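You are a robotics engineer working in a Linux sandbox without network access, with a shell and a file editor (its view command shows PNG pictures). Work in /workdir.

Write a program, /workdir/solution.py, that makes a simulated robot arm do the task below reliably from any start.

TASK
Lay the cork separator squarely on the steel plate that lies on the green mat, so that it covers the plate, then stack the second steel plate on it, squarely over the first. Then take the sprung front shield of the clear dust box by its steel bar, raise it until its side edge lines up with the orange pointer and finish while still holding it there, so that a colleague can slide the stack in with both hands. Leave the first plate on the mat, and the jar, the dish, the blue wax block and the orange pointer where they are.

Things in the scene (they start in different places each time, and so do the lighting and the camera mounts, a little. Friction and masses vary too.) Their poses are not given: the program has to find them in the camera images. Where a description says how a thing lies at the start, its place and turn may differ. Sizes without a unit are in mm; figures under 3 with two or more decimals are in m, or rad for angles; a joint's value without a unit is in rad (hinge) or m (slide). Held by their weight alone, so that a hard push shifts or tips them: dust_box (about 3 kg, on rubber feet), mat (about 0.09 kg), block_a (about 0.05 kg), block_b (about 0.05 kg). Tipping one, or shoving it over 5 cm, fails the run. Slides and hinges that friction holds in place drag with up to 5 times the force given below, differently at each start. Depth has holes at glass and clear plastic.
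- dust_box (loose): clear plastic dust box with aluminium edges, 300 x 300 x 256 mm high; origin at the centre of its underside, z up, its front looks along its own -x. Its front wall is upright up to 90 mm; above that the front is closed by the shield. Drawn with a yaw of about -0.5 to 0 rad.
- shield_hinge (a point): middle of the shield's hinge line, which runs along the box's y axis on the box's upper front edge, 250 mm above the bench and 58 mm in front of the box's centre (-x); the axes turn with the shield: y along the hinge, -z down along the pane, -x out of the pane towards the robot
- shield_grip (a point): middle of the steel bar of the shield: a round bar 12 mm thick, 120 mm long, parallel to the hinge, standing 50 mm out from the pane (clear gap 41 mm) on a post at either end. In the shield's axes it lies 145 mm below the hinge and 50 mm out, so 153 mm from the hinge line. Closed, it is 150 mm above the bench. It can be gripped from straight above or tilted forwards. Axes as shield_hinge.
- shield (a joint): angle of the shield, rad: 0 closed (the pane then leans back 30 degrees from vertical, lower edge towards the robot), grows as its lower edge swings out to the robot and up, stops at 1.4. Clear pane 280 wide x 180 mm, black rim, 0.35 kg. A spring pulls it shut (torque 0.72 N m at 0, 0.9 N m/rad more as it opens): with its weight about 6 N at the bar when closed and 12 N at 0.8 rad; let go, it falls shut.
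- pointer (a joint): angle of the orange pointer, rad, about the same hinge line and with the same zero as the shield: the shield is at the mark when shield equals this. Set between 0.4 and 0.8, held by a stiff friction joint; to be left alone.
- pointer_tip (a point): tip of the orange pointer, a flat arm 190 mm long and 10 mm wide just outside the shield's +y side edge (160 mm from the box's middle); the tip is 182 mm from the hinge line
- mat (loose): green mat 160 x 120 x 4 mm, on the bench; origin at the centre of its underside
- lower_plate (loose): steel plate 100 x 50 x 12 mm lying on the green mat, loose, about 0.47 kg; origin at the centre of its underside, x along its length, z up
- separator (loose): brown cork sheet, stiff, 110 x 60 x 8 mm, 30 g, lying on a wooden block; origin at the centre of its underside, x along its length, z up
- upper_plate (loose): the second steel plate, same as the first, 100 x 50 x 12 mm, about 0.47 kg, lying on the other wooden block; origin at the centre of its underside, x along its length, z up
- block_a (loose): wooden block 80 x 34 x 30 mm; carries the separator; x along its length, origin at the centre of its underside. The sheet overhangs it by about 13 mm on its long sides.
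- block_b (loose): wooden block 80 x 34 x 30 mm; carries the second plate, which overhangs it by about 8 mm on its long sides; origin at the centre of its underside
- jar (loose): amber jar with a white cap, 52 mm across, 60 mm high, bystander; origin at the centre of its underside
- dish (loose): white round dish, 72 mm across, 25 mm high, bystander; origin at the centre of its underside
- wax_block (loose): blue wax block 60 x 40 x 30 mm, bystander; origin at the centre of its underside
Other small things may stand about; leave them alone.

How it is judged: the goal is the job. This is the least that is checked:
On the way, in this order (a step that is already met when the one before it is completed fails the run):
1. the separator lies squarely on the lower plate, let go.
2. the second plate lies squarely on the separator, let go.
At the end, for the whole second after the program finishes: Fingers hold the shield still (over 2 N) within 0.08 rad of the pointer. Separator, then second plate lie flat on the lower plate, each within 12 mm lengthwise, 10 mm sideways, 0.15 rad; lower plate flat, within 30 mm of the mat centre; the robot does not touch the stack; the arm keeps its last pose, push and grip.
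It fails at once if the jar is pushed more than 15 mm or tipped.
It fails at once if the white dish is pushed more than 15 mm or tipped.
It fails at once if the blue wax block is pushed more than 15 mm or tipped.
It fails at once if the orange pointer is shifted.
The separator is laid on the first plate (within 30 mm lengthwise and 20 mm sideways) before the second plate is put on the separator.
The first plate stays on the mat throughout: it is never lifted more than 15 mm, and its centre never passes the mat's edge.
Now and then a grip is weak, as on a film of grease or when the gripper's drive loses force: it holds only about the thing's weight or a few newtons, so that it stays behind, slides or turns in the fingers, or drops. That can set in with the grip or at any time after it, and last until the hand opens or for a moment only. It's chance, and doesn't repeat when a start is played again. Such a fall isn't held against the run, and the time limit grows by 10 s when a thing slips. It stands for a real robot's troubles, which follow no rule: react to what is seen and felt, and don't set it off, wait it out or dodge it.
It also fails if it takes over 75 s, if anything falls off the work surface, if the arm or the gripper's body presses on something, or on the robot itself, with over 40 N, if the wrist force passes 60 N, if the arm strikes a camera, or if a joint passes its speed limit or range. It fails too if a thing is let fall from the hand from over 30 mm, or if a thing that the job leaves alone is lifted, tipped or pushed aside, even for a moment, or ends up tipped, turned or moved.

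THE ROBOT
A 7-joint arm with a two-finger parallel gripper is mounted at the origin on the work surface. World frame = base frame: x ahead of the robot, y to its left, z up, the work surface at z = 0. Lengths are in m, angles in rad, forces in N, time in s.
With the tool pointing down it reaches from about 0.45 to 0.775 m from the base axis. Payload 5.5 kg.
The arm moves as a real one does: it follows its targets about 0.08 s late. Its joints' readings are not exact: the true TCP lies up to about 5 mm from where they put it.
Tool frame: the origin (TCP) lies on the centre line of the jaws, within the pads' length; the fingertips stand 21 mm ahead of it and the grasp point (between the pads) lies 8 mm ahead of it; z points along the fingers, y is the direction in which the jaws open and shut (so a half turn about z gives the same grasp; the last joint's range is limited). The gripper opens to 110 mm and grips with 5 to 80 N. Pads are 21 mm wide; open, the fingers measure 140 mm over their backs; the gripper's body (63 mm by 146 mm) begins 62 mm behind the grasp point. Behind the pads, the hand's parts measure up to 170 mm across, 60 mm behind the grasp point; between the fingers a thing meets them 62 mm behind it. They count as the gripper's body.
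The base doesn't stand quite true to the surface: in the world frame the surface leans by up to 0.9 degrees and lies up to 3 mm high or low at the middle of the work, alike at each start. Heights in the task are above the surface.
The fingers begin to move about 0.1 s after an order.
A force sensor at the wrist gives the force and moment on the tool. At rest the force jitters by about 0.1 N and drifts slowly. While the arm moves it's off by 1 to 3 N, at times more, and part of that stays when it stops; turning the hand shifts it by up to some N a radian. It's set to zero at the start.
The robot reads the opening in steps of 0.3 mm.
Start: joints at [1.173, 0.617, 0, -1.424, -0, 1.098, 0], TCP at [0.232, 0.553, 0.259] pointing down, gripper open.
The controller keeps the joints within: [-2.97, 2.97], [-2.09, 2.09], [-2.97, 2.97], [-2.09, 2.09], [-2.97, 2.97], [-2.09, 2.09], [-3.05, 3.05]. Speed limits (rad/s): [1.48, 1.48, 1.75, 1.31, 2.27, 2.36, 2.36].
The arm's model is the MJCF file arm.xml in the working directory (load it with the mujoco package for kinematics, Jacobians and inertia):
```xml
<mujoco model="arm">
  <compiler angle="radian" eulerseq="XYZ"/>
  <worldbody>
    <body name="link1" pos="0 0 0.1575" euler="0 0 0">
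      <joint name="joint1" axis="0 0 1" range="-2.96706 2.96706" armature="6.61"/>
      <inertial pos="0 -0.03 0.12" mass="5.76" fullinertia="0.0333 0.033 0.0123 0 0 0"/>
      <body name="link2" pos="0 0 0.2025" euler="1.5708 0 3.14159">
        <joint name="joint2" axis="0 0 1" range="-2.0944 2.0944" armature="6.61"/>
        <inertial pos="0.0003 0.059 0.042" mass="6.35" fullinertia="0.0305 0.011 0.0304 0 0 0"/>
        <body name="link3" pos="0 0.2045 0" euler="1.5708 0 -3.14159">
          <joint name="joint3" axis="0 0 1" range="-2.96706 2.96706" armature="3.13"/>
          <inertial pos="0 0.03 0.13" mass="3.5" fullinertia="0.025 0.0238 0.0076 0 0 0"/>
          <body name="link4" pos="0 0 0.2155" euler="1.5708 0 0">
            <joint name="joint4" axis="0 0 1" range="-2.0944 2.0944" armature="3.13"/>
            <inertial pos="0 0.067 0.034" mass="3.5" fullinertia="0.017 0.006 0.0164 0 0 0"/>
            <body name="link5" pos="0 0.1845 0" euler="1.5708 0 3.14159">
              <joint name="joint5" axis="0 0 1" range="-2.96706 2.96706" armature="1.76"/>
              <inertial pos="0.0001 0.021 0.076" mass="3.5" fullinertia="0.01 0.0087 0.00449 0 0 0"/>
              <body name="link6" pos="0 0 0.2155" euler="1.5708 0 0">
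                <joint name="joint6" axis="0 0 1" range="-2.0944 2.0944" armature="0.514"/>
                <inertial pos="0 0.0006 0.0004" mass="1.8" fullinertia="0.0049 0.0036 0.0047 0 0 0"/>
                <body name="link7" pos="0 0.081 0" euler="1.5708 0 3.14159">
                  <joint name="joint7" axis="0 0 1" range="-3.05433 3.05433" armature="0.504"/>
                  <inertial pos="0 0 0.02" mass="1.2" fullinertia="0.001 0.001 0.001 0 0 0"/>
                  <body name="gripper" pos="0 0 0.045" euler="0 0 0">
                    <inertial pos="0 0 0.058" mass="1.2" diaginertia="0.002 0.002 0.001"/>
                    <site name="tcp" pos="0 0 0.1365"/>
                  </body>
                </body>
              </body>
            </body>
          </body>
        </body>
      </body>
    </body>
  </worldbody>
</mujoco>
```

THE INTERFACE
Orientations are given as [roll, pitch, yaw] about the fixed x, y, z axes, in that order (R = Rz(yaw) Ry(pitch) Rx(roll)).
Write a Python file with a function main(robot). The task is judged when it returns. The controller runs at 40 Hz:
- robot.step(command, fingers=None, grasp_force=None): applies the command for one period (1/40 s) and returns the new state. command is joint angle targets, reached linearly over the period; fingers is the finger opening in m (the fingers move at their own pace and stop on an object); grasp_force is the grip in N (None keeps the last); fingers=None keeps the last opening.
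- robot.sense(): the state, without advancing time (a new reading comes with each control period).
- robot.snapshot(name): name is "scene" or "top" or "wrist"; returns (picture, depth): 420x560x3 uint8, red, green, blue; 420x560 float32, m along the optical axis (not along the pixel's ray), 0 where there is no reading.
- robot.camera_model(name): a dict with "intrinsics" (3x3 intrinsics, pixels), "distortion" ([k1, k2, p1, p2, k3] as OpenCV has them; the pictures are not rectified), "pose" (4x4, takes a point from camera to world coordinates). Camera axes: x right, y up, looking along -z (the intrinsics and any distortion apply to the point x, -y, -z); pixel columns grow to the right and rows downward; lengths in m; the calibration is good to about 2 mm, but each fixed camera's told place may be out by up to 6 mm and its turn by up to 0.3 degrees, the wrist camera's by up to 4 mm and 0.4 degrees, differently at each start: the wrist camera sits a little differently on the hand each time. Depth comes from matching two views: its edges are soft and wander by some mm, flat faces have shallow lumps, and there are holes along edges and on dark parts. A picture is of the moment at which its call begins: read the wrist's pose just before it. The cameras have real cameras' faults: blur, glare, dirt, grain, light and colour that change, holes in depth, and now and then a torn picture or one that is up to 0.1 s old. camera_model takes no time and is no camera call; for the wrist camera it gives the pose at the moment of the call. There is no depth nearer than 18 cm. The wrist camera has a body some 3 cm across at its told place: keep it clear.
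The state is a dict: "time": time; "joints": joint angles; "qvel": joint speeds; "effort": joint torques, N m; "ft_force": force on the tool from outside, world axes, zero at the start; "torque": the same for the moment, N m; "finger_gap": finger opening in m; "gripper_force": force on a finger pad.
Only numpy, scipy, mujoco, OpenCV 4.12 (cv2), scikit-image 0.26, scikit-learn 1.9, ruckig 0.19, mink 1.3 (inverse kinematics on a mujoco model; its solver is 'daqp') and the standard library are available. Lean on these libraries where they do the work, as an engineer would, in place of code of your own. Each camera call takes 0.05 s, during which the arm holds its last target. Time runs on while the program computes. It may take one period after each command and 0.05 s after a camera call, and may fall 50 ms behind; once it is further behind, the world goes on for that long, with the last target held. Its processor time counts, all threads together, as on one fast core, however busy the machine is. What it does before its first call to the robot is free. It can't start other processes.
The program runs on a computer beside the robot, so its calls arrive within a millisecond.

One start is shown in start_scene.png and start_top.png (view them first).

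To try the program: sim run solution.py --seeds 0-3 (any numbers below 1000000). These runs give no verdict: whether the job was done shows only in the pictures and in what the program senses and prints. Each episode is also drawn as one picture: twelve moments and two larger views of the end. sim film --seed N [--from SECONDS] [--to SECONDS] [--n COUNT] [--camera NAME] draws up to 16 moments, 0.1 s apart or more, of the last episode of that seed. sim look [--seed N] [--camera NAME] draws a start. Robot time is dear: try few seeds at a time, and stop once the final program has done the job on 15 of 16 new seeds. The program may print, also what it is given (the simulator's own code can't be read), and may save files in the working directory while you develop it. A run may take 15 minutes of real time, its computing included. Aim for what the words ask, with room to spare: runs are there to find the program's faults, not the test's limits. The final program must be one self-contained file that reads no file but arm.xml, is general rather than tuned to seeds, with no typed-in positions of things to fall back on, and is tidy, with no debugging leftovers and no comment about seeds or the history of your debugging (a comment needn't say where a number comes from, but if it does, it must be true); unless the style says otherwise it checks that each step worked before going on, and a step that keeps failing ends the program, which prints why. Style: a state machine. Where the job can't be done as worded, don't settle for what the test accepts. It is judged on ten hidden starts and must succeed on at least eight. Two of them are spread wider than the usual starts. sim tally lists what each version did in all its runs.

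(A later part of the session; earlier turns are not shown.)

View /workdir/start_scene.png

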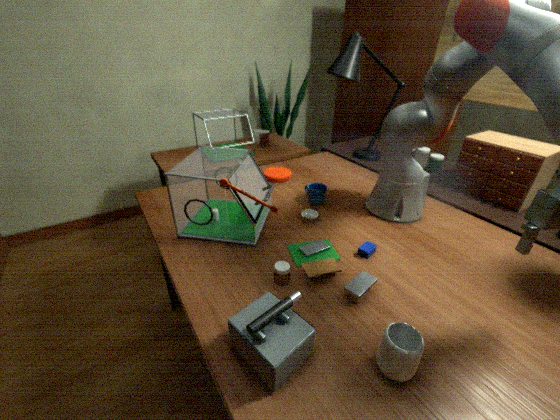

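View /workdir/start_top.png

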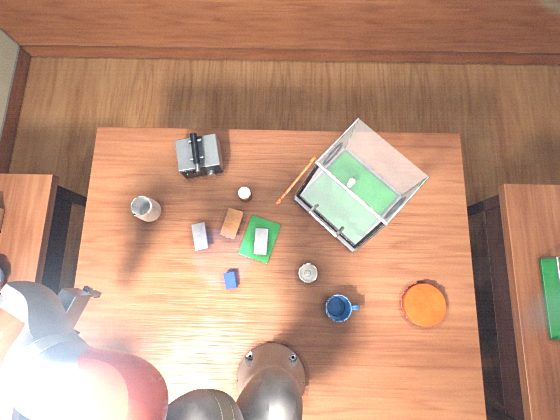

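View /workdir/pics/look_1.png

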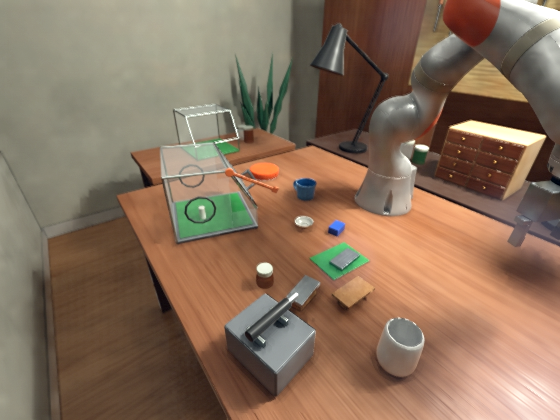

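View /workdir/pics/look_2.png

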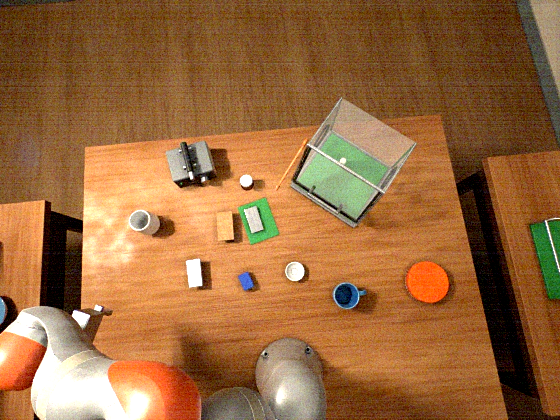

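```bash
cd /workdir; mkdir -p dev data; cat > dev/c0.py <<'E'
import numpy as np, pickle, mujoco, os
def main(robot):
    np.set_printoptions(precision=4,suppress=True)
    s=robot.sense(); print(s)
    out={'s':s}
    for n in ('scene','top','wrist'):
        m=robot.camera_model(n); print(n,m)
        out[n]=(m,robot.snapshot(n))
    pickle.dump(out,open('/workdir/data/c0.pkl','wb'))
    print(os.getcwd(), __file__)
E
sim run dev/c0.py --seeds 0; ls data pics
```

```text
seed 0: ran (1.45 s)
  peaks (forces smoothed over 0.04 s; joint_speed as a share of its limit): {'wrist_N': 0.03, 'joint_speed': 0.0}
  printed:
    {'time': 0.0, 'joints': array([ 1.173 ,  0.6173,  0.    , -1.4244,  0.    ,  1.0983,  0.    ]), 'qvel': array([-0.0021, -0.0008, -0.002 ,  0.0003,  0.0008,  0.0043,  0.0004]), 'effort': array([ -0.3367, -60.5255,  -0.6797,  24.5096,  -0.6531,   0.0466,
             0.0097]), 'ft_force': array([0., 0., 0.]), 'torque': array([-0.0016, -0.0011, -0.0025]), 'gripper_force': 0.0, 'finger_gap': 0.1104}
    scene {'intrinsics': array([[290.6167,   0.    , 279.5   ],
           [  0.    , 290.6167, 209.5   ],
           [  0.    ,   0.    ,   1.    ]]), 'distortion': array([0.0016, 0.    , 0.    , 0.    , 0.    ]), 'pose': array([[-0.8234, -0.2965,  0.4839,  1.0327],
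           [ 0.5673, -0.4529,  0.6878,  0.6559],
           [ 0.0152,  0.8408,  0.5411,  0.6797],
           [ 0.    ,  0.    ,  0.    ,  1.    ]])}
    top {'intrinsics': array([[334.5125,   0.    , 280.725 ],
           [  0.    , 334.5125, 208.45  ],
           [  0.    ,   0.    ,   1.    ]]), 'distortion': array([0., 0., 0., 0., 0.]), 'pose': array([[-0.0251,  0.9771, -0.2112,  0.3331],
           [-0.9996, -0.0268, -0.0051, -0.0378],
           [-0.0106,  0.2109,  0.9774,  1.2766],
           [ 0.    ,  0.    ,  0.    ,  1.    ]])}
    wrist {'intrinsics': array([[378.35 ,   0.   , 280.375],
           [  0.   , 378.175, 209.85 ],
           [  0.   ,   0.   ,   1.   ]]), 'distortion': array([-0.028 ,  0.0185,  0.    ,  0.    ,  0.    ]), 'pose': array([[ 0.9219,  0.3722,  0.1072,  0.2592],
           [-0.3873,  0.8864,  0.2535,  0.6192],
           [-0.0007, -0.2752,  0.9614,  0.3749],
           [ 0.    ,  0.    ,  0.    ,  1.    ]])}
    /workdir /workdir/dev/c0.py
1 run
data:
c0.pkl

pics:
look_1.png
look_2.png
```

```bash
cd /workdir; cat > dev/v0.py <<'E'
import numpy as np,pickle,cv2,mujoco
np.set_printoptions(precision=4,suppress=True)
o=pickle.load(open('data/c0.pkl','rb'))
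m=mujoco.MjModel.from_xml_path('arm.xml');d=mujoco.MjData(m);d.qpos[:]=o['s']['joints'];mujoco.mj_forward(m,d)
T=np.eye(4);T[:3,:3]=d.site_xmat[0].reshape(3,3);T[:3,3]=d.site_xpos[0];print(T);print(np.linalg.inv(T)@o['wrist'][0]['pose'])
rows=[]
for n in('scene','top','wrist'):
    mod,(im,dp)=o[n]
    K=mod['intrinsics'];v,u=np.mgrid[:420,:560]
    P=np.stack([(u-K[0,2])/K[0,0]*dp,-(v-K[1,2])/K[1,1]*dp,-dp],-1)@mod['pose'][:3,:3].T+mod['pose'][:3,3]
    z=cv2.applyColorMap(np.clip((P[...,2]+.02)/.1*255,0,255).astype(np.uint8),cv2.COLORMAP_TURBO);z[dp==0]=0
    rows.append(np.hstack([im[...,::-1],z]))
cv2.imwrite('pics/a.png',np.vstack(rows))
E
python dev/v0.py
```

View /workdir/pics/a.png

```text
[[-0.3874 -0.9219  0.0006  0.2324]
 [-0.9219  0.3874  0.0015  0.5531]
 [-0.0016  0.     -1.      0.2585]
 [ 0.      0.      0.      1.    ]]
[[-0.0001 -0.9609 -0.2768 -0.0715]
 [-1.      0.0002 -0.0006  0.0009]
 [ 0.0007  0.2768 -0.9609 -0.1162]
 [ 0.      0.      0.      1.    ]]
```

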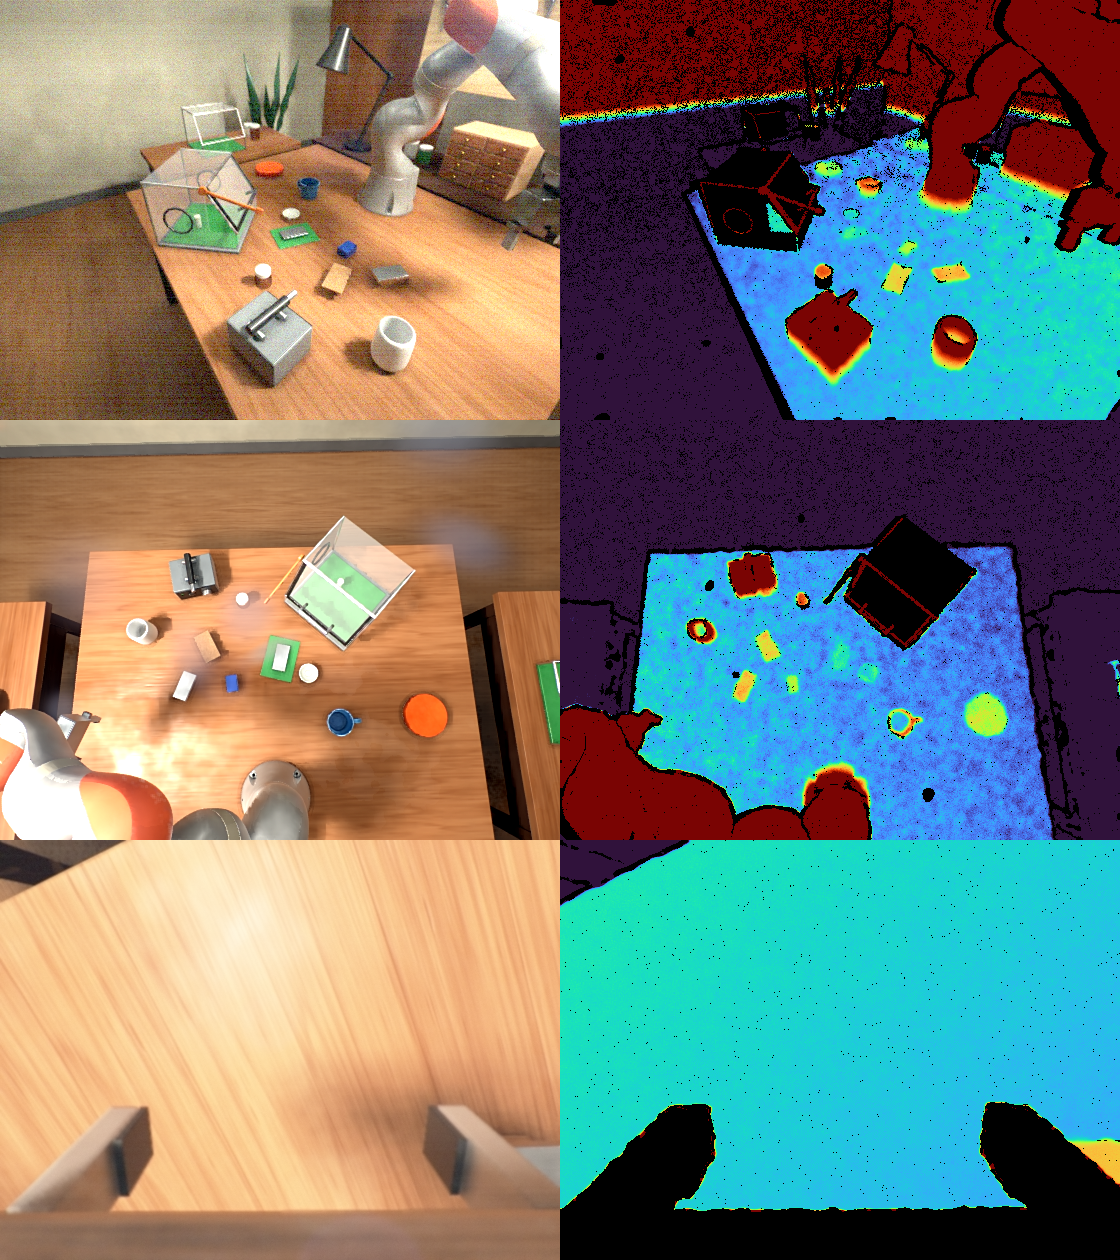

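```bash
cd /workdir; cat > dev/c1.py <<'E'
import numpy as np, pickle, mujoco, mink, time, glob
from scipy.spatial.transform import Rotation as Ro
m=mujoco.MjModel.from_xml_path('arm.xml'); cfg=mink.Configuration(m)
task=mink.FrameTask('tcp','site',1.,1.,lm_damping=1e-3); post=mink.PostureTask(m,[0,0,.02,0,0,0,0]); post.set_target(np.zeros(7))
def ik(p,h,q,tilt=0):
    R=Ro.from_euler('xyz',[np.pi,0,h+np.pi]).as_matrix()
    task.set_target(mink.SE3.from_rotation_and_translation(mink.SO3.from_matrix(R),np.array(p,float))); cfg.update(q)
    for i in range(30):
        cfg.integrate_inplace(mink.solve_ik(cfg,[task,post],1.,'daqp',1e-4),.5)
    return cfg.q.copy()
def main(robot):
    np.set_printoptions(precision=4,suppress=True)
    out={}
    def shot(k,n):
        s=robot.sense(); mod=robot.camera_model(n); out[k]=(mod,robot.snapshot(n),s)
    for i in range(3): shot(f'top{i}','top'); shot(f'scene{i}','scene')
    q=robot.sense()['joints'].copy()
    for k,(p,h) in enumerate([((.5,.25,.2),0),((.52,.05,.2),0),((.56,-.08,.36),-.3),((.58,-.1,.36),1.3)]):
        q1=ik(p,h,q); n=int(40*max(1.,np.max(abs(q1-q)/np.array([1.48,1.48,1.75,1.31,2.27,2.36,2.36]))*2.4))
        for i in range(1,n+1):
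            u=i/n; robot.step(q+(q1-q)*(10*u**3-15*u**4+6*u**5))
        q=q1
        for i in range(12): s=robot.step(q)
        shot(f'w{k}','wrist')
        cfg.update(s['joints']); T=cfg.get_transform_frame_to_world('tcp','site').as_matrix()
        print(s['time'],s['joints']-q,T[:3,3],(np.linalg.inv(T)@out[f'w{k}'][0]['pose'])[:3,3],s['ft_force'])
    pickle.dump(out,open('/workdir/data/c1_%d.pkl'%int(abs(out['top0'][0]['pose'][0,3])*1e5),'wb'))
E
sim run dev/c1.py --seeds 0-4; ls data
```

```text
seed 0: ran (7.8 s)
  peaks (forces smoothed over 0.04 s; joint_speed as a share of its limit): {'wrist_N': 4.38, 'joint_speed': 0.78}
  printed:
    1.75 [-0.  0. -0. -0. -0. -0. -0.] [0.5  0.25 0.2 ] [-0.0715  0.0009 -0.1163] [ 7.1048 -6.4998 -0.2296]
    3.1 [-0.  0.  0. -0. -0.  0. -0.] [0.52 0.05 0.2 ] [-0.0715  0.0009 -0.1163] [ 6.9613 -6.5029 -0.1554]
    4.45 [ 0.  0. -0. -0. -0. -0.  0.] [ 0.56 -0.08  0.36] [-0.0715  0.0009 -0.1163] [ 7.1666 -9.0208 -0.2747]
    6.45 [ 0.  0. -0. -0.  0. -0.  0.] [ 0.58 -0.1   0.36] [-0.0715  0.0009 -0.1163] [-1.1745  0.4752 -0.1584]
seed 1: ran (7.8 s)
  peaks (forces smoothed over 0.04 s; joint_speed as a share of its limit): {'wrist_N': 4.38, 'joint_speed': 0.78}
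  printed:
    1.75 [-0.  0. -0.  0. -0.  0.  0.] [0.5  0.25 0.2 ] [-0.0715  0.0009 -0.1162] [-6.3629 -0.1993  0.1316]
    3.1 [-0.  0.  0. -0.  0.  0.  0.] [0.52 0.05 0.2 ] [-0.0715  0.0009 -0.1162] [-6.56   -0.0471  0.1178]
    4.45 [-0. -0.  0.  0.  0. -0.  0.] [ 0.56 -0.08  0.36] [-0.0715  0.0009 -0.1162] [-7.8635  0.8219 -0.1421]
    6.45 [ 0. -0. -0. -0. -0. -0.  0.] [ 0.58 -0.1   0.36] [-0.0715  0.0009 -0.1162] [ 0.4285  0.641  -0.1377]
seed 2: ran (7.8 s)
  peaks (forces smoothed over 0.04 s; joint_speed as a share of its limit): {'wrist_N': 4.38, 'joint_speed': 0.78}
  printed:
    1.75 [-0. -0.  0.  0.  0. -0. -0.] [0.5  0.25 0.2 ] [-0.0715  0.0009 -0.1162] [-2.0108 -1.3279 -0.0749]
    3.1 [-0.  0. -0.  0.  0. -0.  0.] [0.52 0.05 0.2 ] [-0.0715  0.0009 -0.1162] [-2.1166 -1.1466 -0.2485]
    4.45 [-0. -0.  0.  0. -0. -0. -0.] [ 0.56 -0.08  0.36] [-0.0715  0.0009 -0.1162] [-2.6745 -1.0697  0.2026]
    6.45 [-0.  0.  0. -0.  0.  0. -0.] [ 0.58 -0.1   0.36] [-0.0715  0.0009 -0.1162] [0.1554 0.137  0.0857]
seed 3: ran (7.8 s)
  peaks (forces smoothed over 0.04 s; joint_speed as a share of its limit): {'wrist_N': 4.38, 'joint_speed': 0.78}
  printed:
    1.75 [-0.  0.  0. -0. -0.  0.  0.] [0.5  0.25 0.2 ] [-0.0715  0.0009 -0.1162] [ 0.29   -2.1006 -0.2277]
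    3.1 [-0. -0. -0.  0.  0.  0.  0.] [0.52 0.05 0.2 ] [-0.0715  0.0009 -0.1162] [ 0.5252 -2.155  -0.1275]
    4.45 [-0. -0. -0.  0.  0. -0. -0.] [ 0.56 -0.08  0.36] [-0.0715  0.0009 -0.1162] [ 0.0923 -2.3614 -0.2678]
    6.45 [ 0.  0. -0. -0.  0.  0.  0.] [ 0.58 -0.1   0.36] [-0.0715  0.0009 -0.1163] [-0.3738  0.2766 -0.0944]
seed 4: ran (7.8 s)
  peaks (forces smoothed over 0.04 s; joint_speed as a share of its limit): {'wrist_N': 4.38, 'joint_speed': 0.78}
  printed:
    1.75 [-0. -0. -0.  0.  0.  0.  0.] [0.5  0.25 0.2 ] [-0.0715  0.0009 -0.1162] [ 0.0112  4.7433 -0.0303]
    3.1 [-0. -0. -0. -0.  0.  0.  0.] [0.52 0.05 0.2 ] [-0.0715  0.0009 -0.1162] [0.301  4.931  0.0534]
    4.45 [-0. -0.  0. -0.  0. -0.  0.] [ 0.56 -0.08  0.36] [-0.0715  0.0009 -0.1162] [ 0.9641  5.711  -0.0172]
    6.45 [-0.  0.  0. -0. -0.  0.  0.] [ 0.58 -0.1   0.36] [-0.0715  0.0009 -0.1163] [ 0.6309 -0.3582 -0.0672]
seed 0 drawn, picture: /workdir/pics/film_6_0.png
seed 1 drawn, picture: /workdir/pics/film_6_1.png
seed 2 drawn, picture: /workdir/pics/film_6_2.png
seed 3 drawn, picture: /workdir/pics/film_6_3.png
seed 4 drawn, picture: /workdir/pics/film_6_4.png
5 run
c0.pkl
c1_31569.pkl
c1_31675.pkl
c1_32713.pkl
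c1_33314.pkl
c1_34016.pkl
```

```bash
cd /workdir; cat > dev/v1.py <<'E'
import numpy as np,pickle,cv2,glob
def hm(mod,dp,lo,hi):
    K=mod['intrinsics'];v,u=np.mgrid[:420,:560]
    P=np.stack([(u-K[0,2])/K[0,0]*dp,-(v-K[1,2])/K[1,1]*dp,-dp],-1)@mod['pose'][:3,:3].T+mod['pose'][:3,3]
    z=cv2.applyColorMap(np.clip((P[...,2]-lo)/(hi-lo)*255,0,255).astype(np.uint8),cv2.COLORMAP_TURBO);z[dp==0]=0
    return z
A=[];B=[]
for f in sorted(glob.glob('data/c1_*')):
    o=pickle.load(open(f,'rb'))
    A.append(np.hstack(sum([[o[k][1][0][...,::-1],hm(o[k][0],o[k][1][1],-.01,.06)] for k in('w0','w1')],[])))
    B.append(np.hstack(sum([[o[k][1][0][...,::-1],hm(o[k][0],o[k][1][1],0,.3)] for k in('w2','w3')],[])))
cv2.imwrite('pics/a.png',np.vstack(A[:4]));cv2.imwrite('pics/b.png',np.vstack(B[:4]))
E
python dev/v1.py
```

View /workdir/pics/a.png

View /workdir/pics/b.png

View /workdir/pics/film_6_0.png

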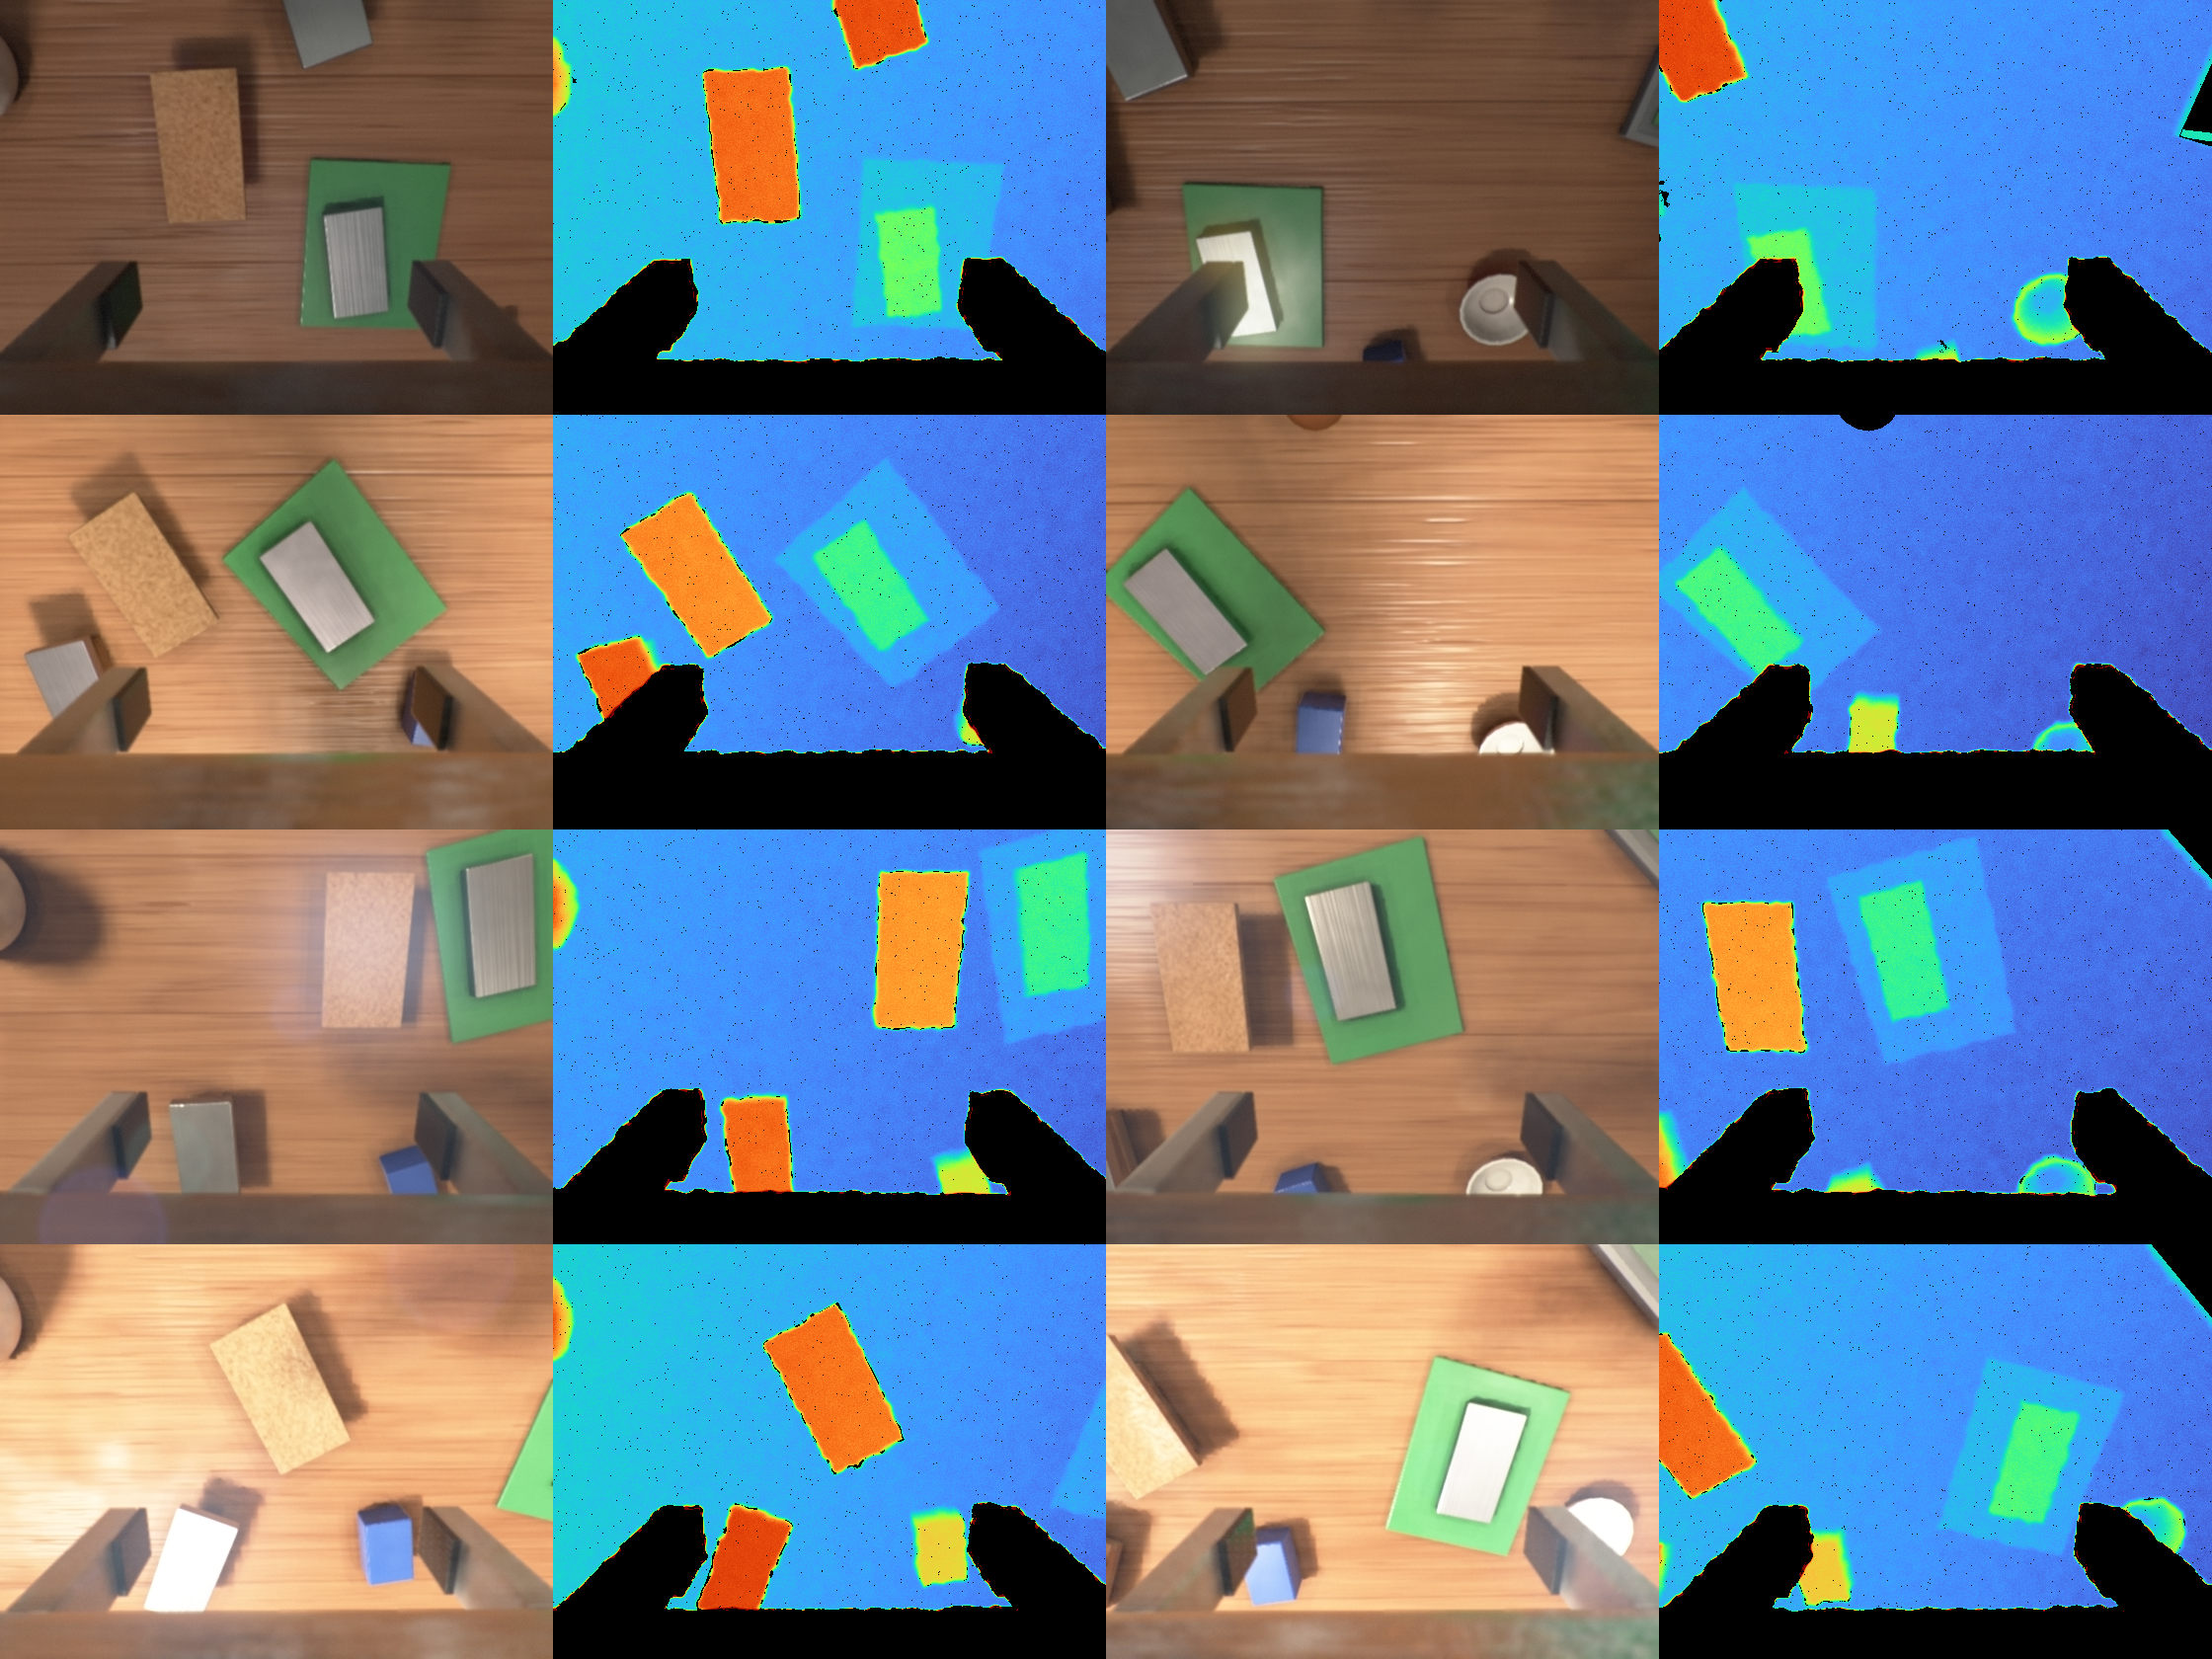

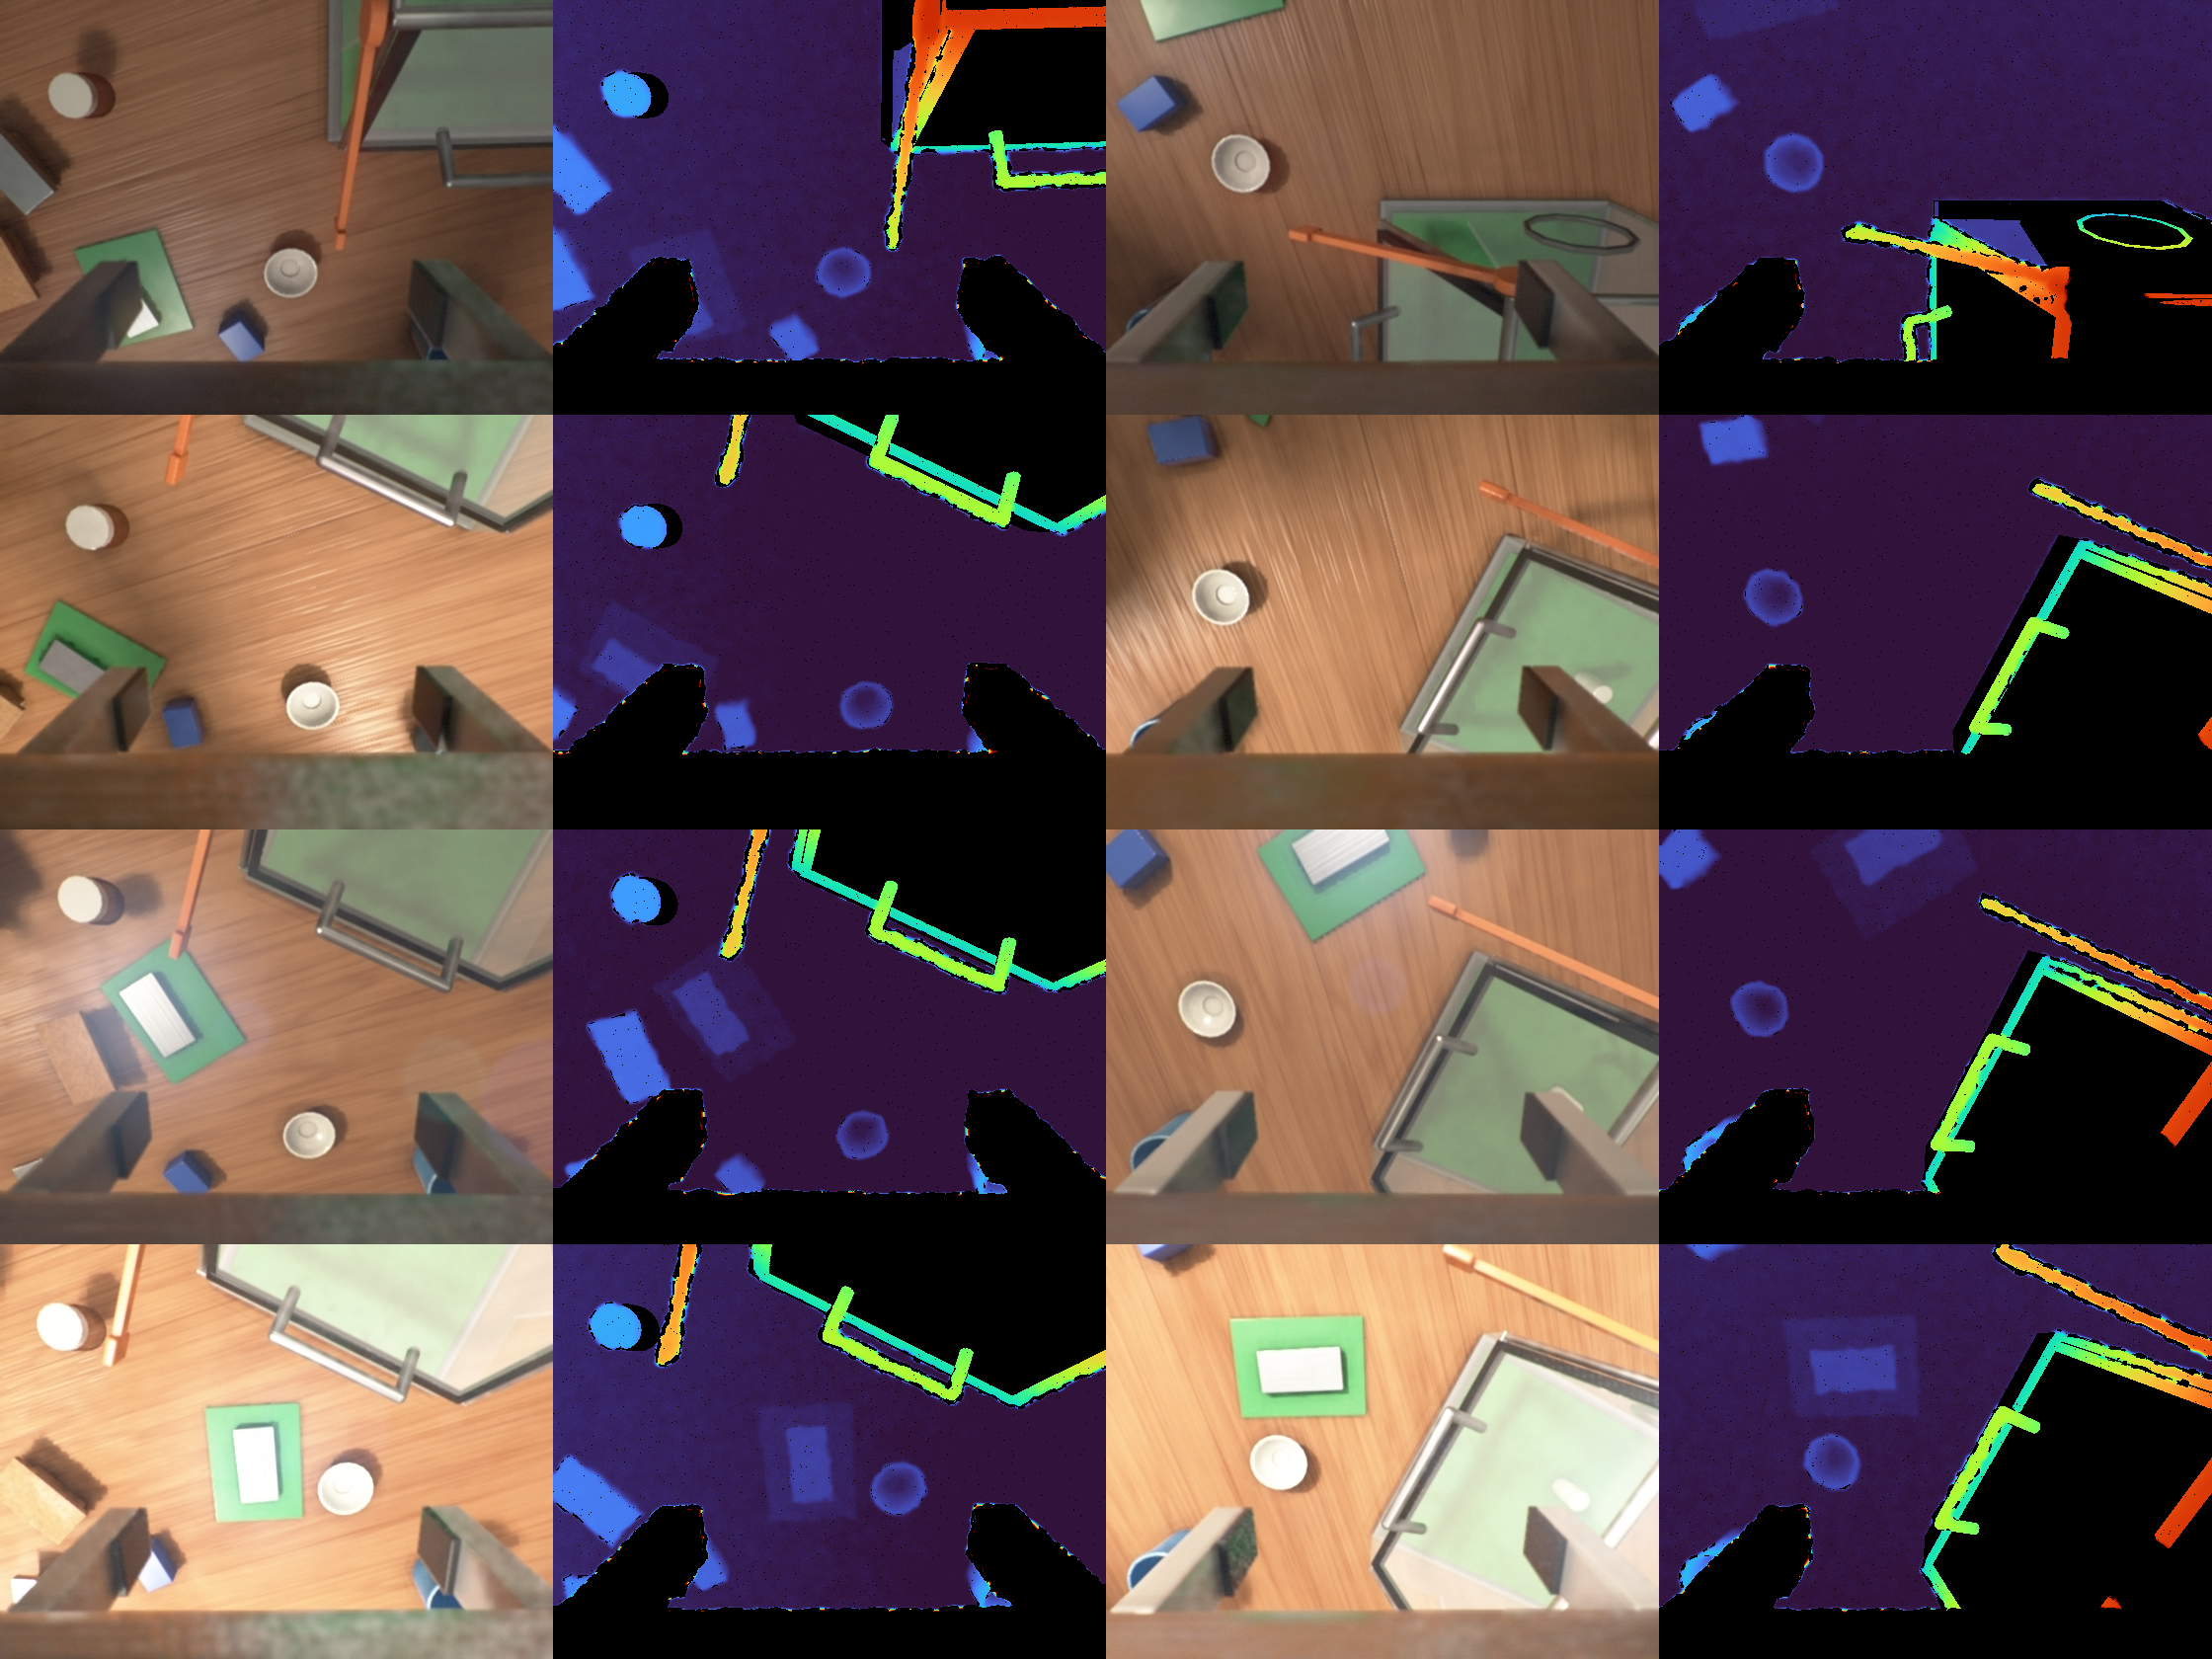

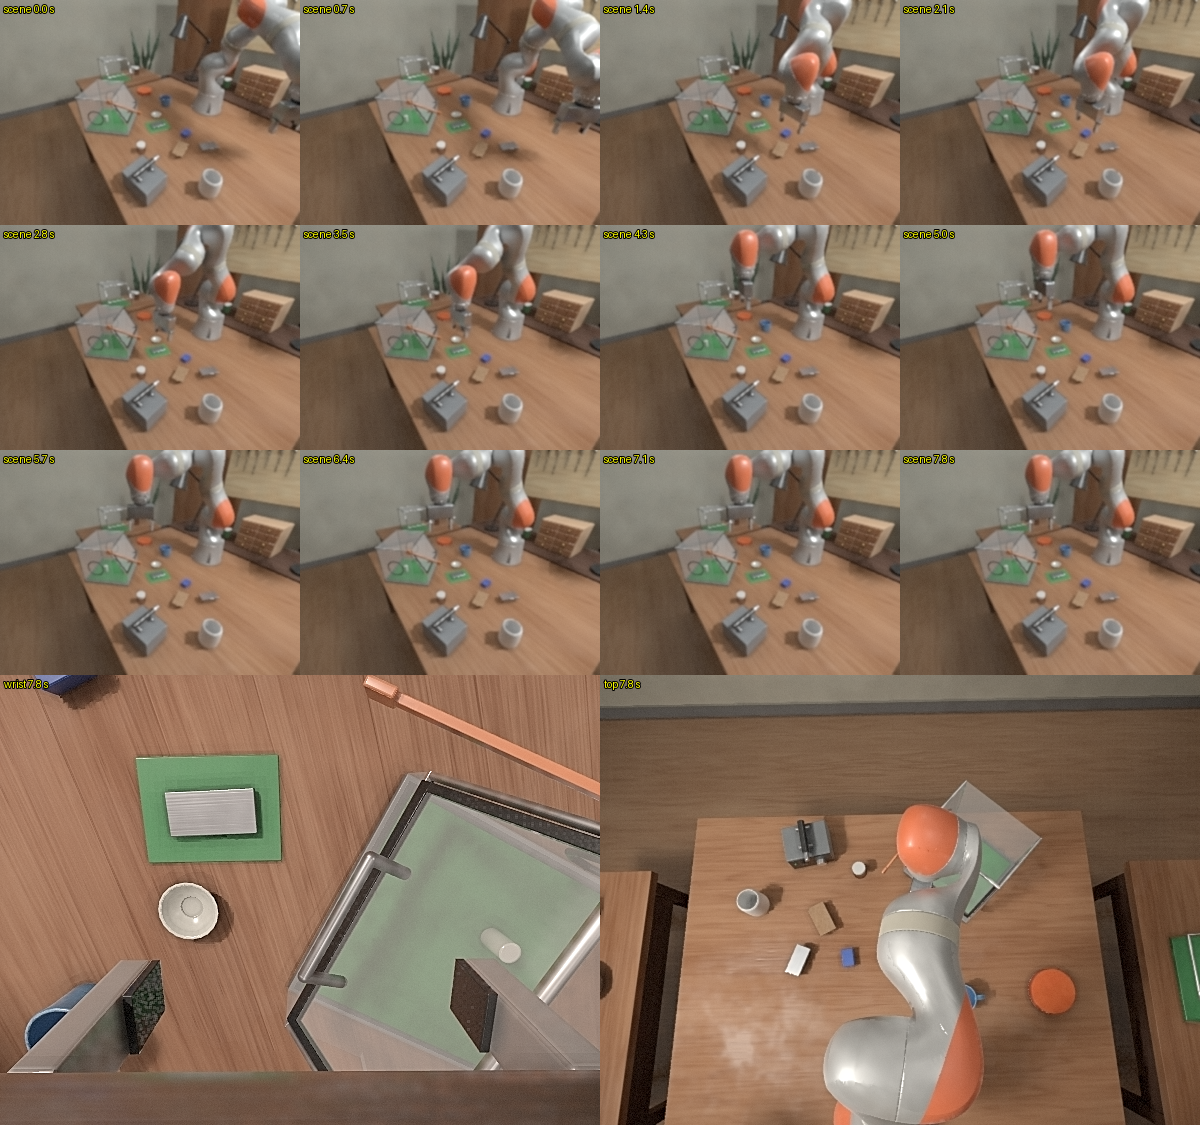

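```bash
cd /workdir; cat > dev/v2.py <<'E'
import numpy as np,pickle,cv2,glob
def cloud(mod,dp):
    K=mod['intrinsics'];v,u=np.mgrid[:420,:560]
    xy=cv2.undistortPoints(np.stack([u,v],-1).reshape(-1,1,2).astype(np.float32),K,mod['distortion']).reshape(420,560,2)
    return np.stack([xy[...,0]*dp,-xy[...,1]*dp,-dp],-1)@mod['pose'][:3,:3].T+mod['pose'][:3,3]
def ortho(o,keys):
    img=np.zeros((400,550,3),np.uint8)
    for k in keys:
        mod,(im,dp),s=o[k];P=cloud(mod,dp)[dp>0];P=P[np.argsort(P[:,2])];P=P[(P[:,2]>-.03)&(P[:,2]<.3)]
        c=cv2.applyColorMap(np.clip((P[:,2]+.02)/.3*255,0,255).astype(np.uint8),cv2.COLORMAP_TURBO)[:,0]
        r=((1.0-P[:,0])/.002).astype(int);cc=((.55-P[:,1])/.002).astype(int);ok=(r>=0)&(r<399)&(cc>=0)&(cc<549)
        for a in(0,1):
          for b in(0,1): img[r[ok]+a,cc[ok]+b]=c[ok]
    return img
A=[]
for f in sorted(glob.glob('data/c1_*')):
    o=pickle.load(open(f,'rb'))
    A.append(np.hstack([ortho(o,['top0']),ortho(o,['scene0']),ortho(o,['w0','w1','w2','w3']),cv2.resize(o['top0'][1][0][80:330,100:444,::-1],(550,400))]))
cv2.imwrite('pics/a.png',np.vstack(A))
E
python dev/v2.py
```

View /workdir/pics/a.png

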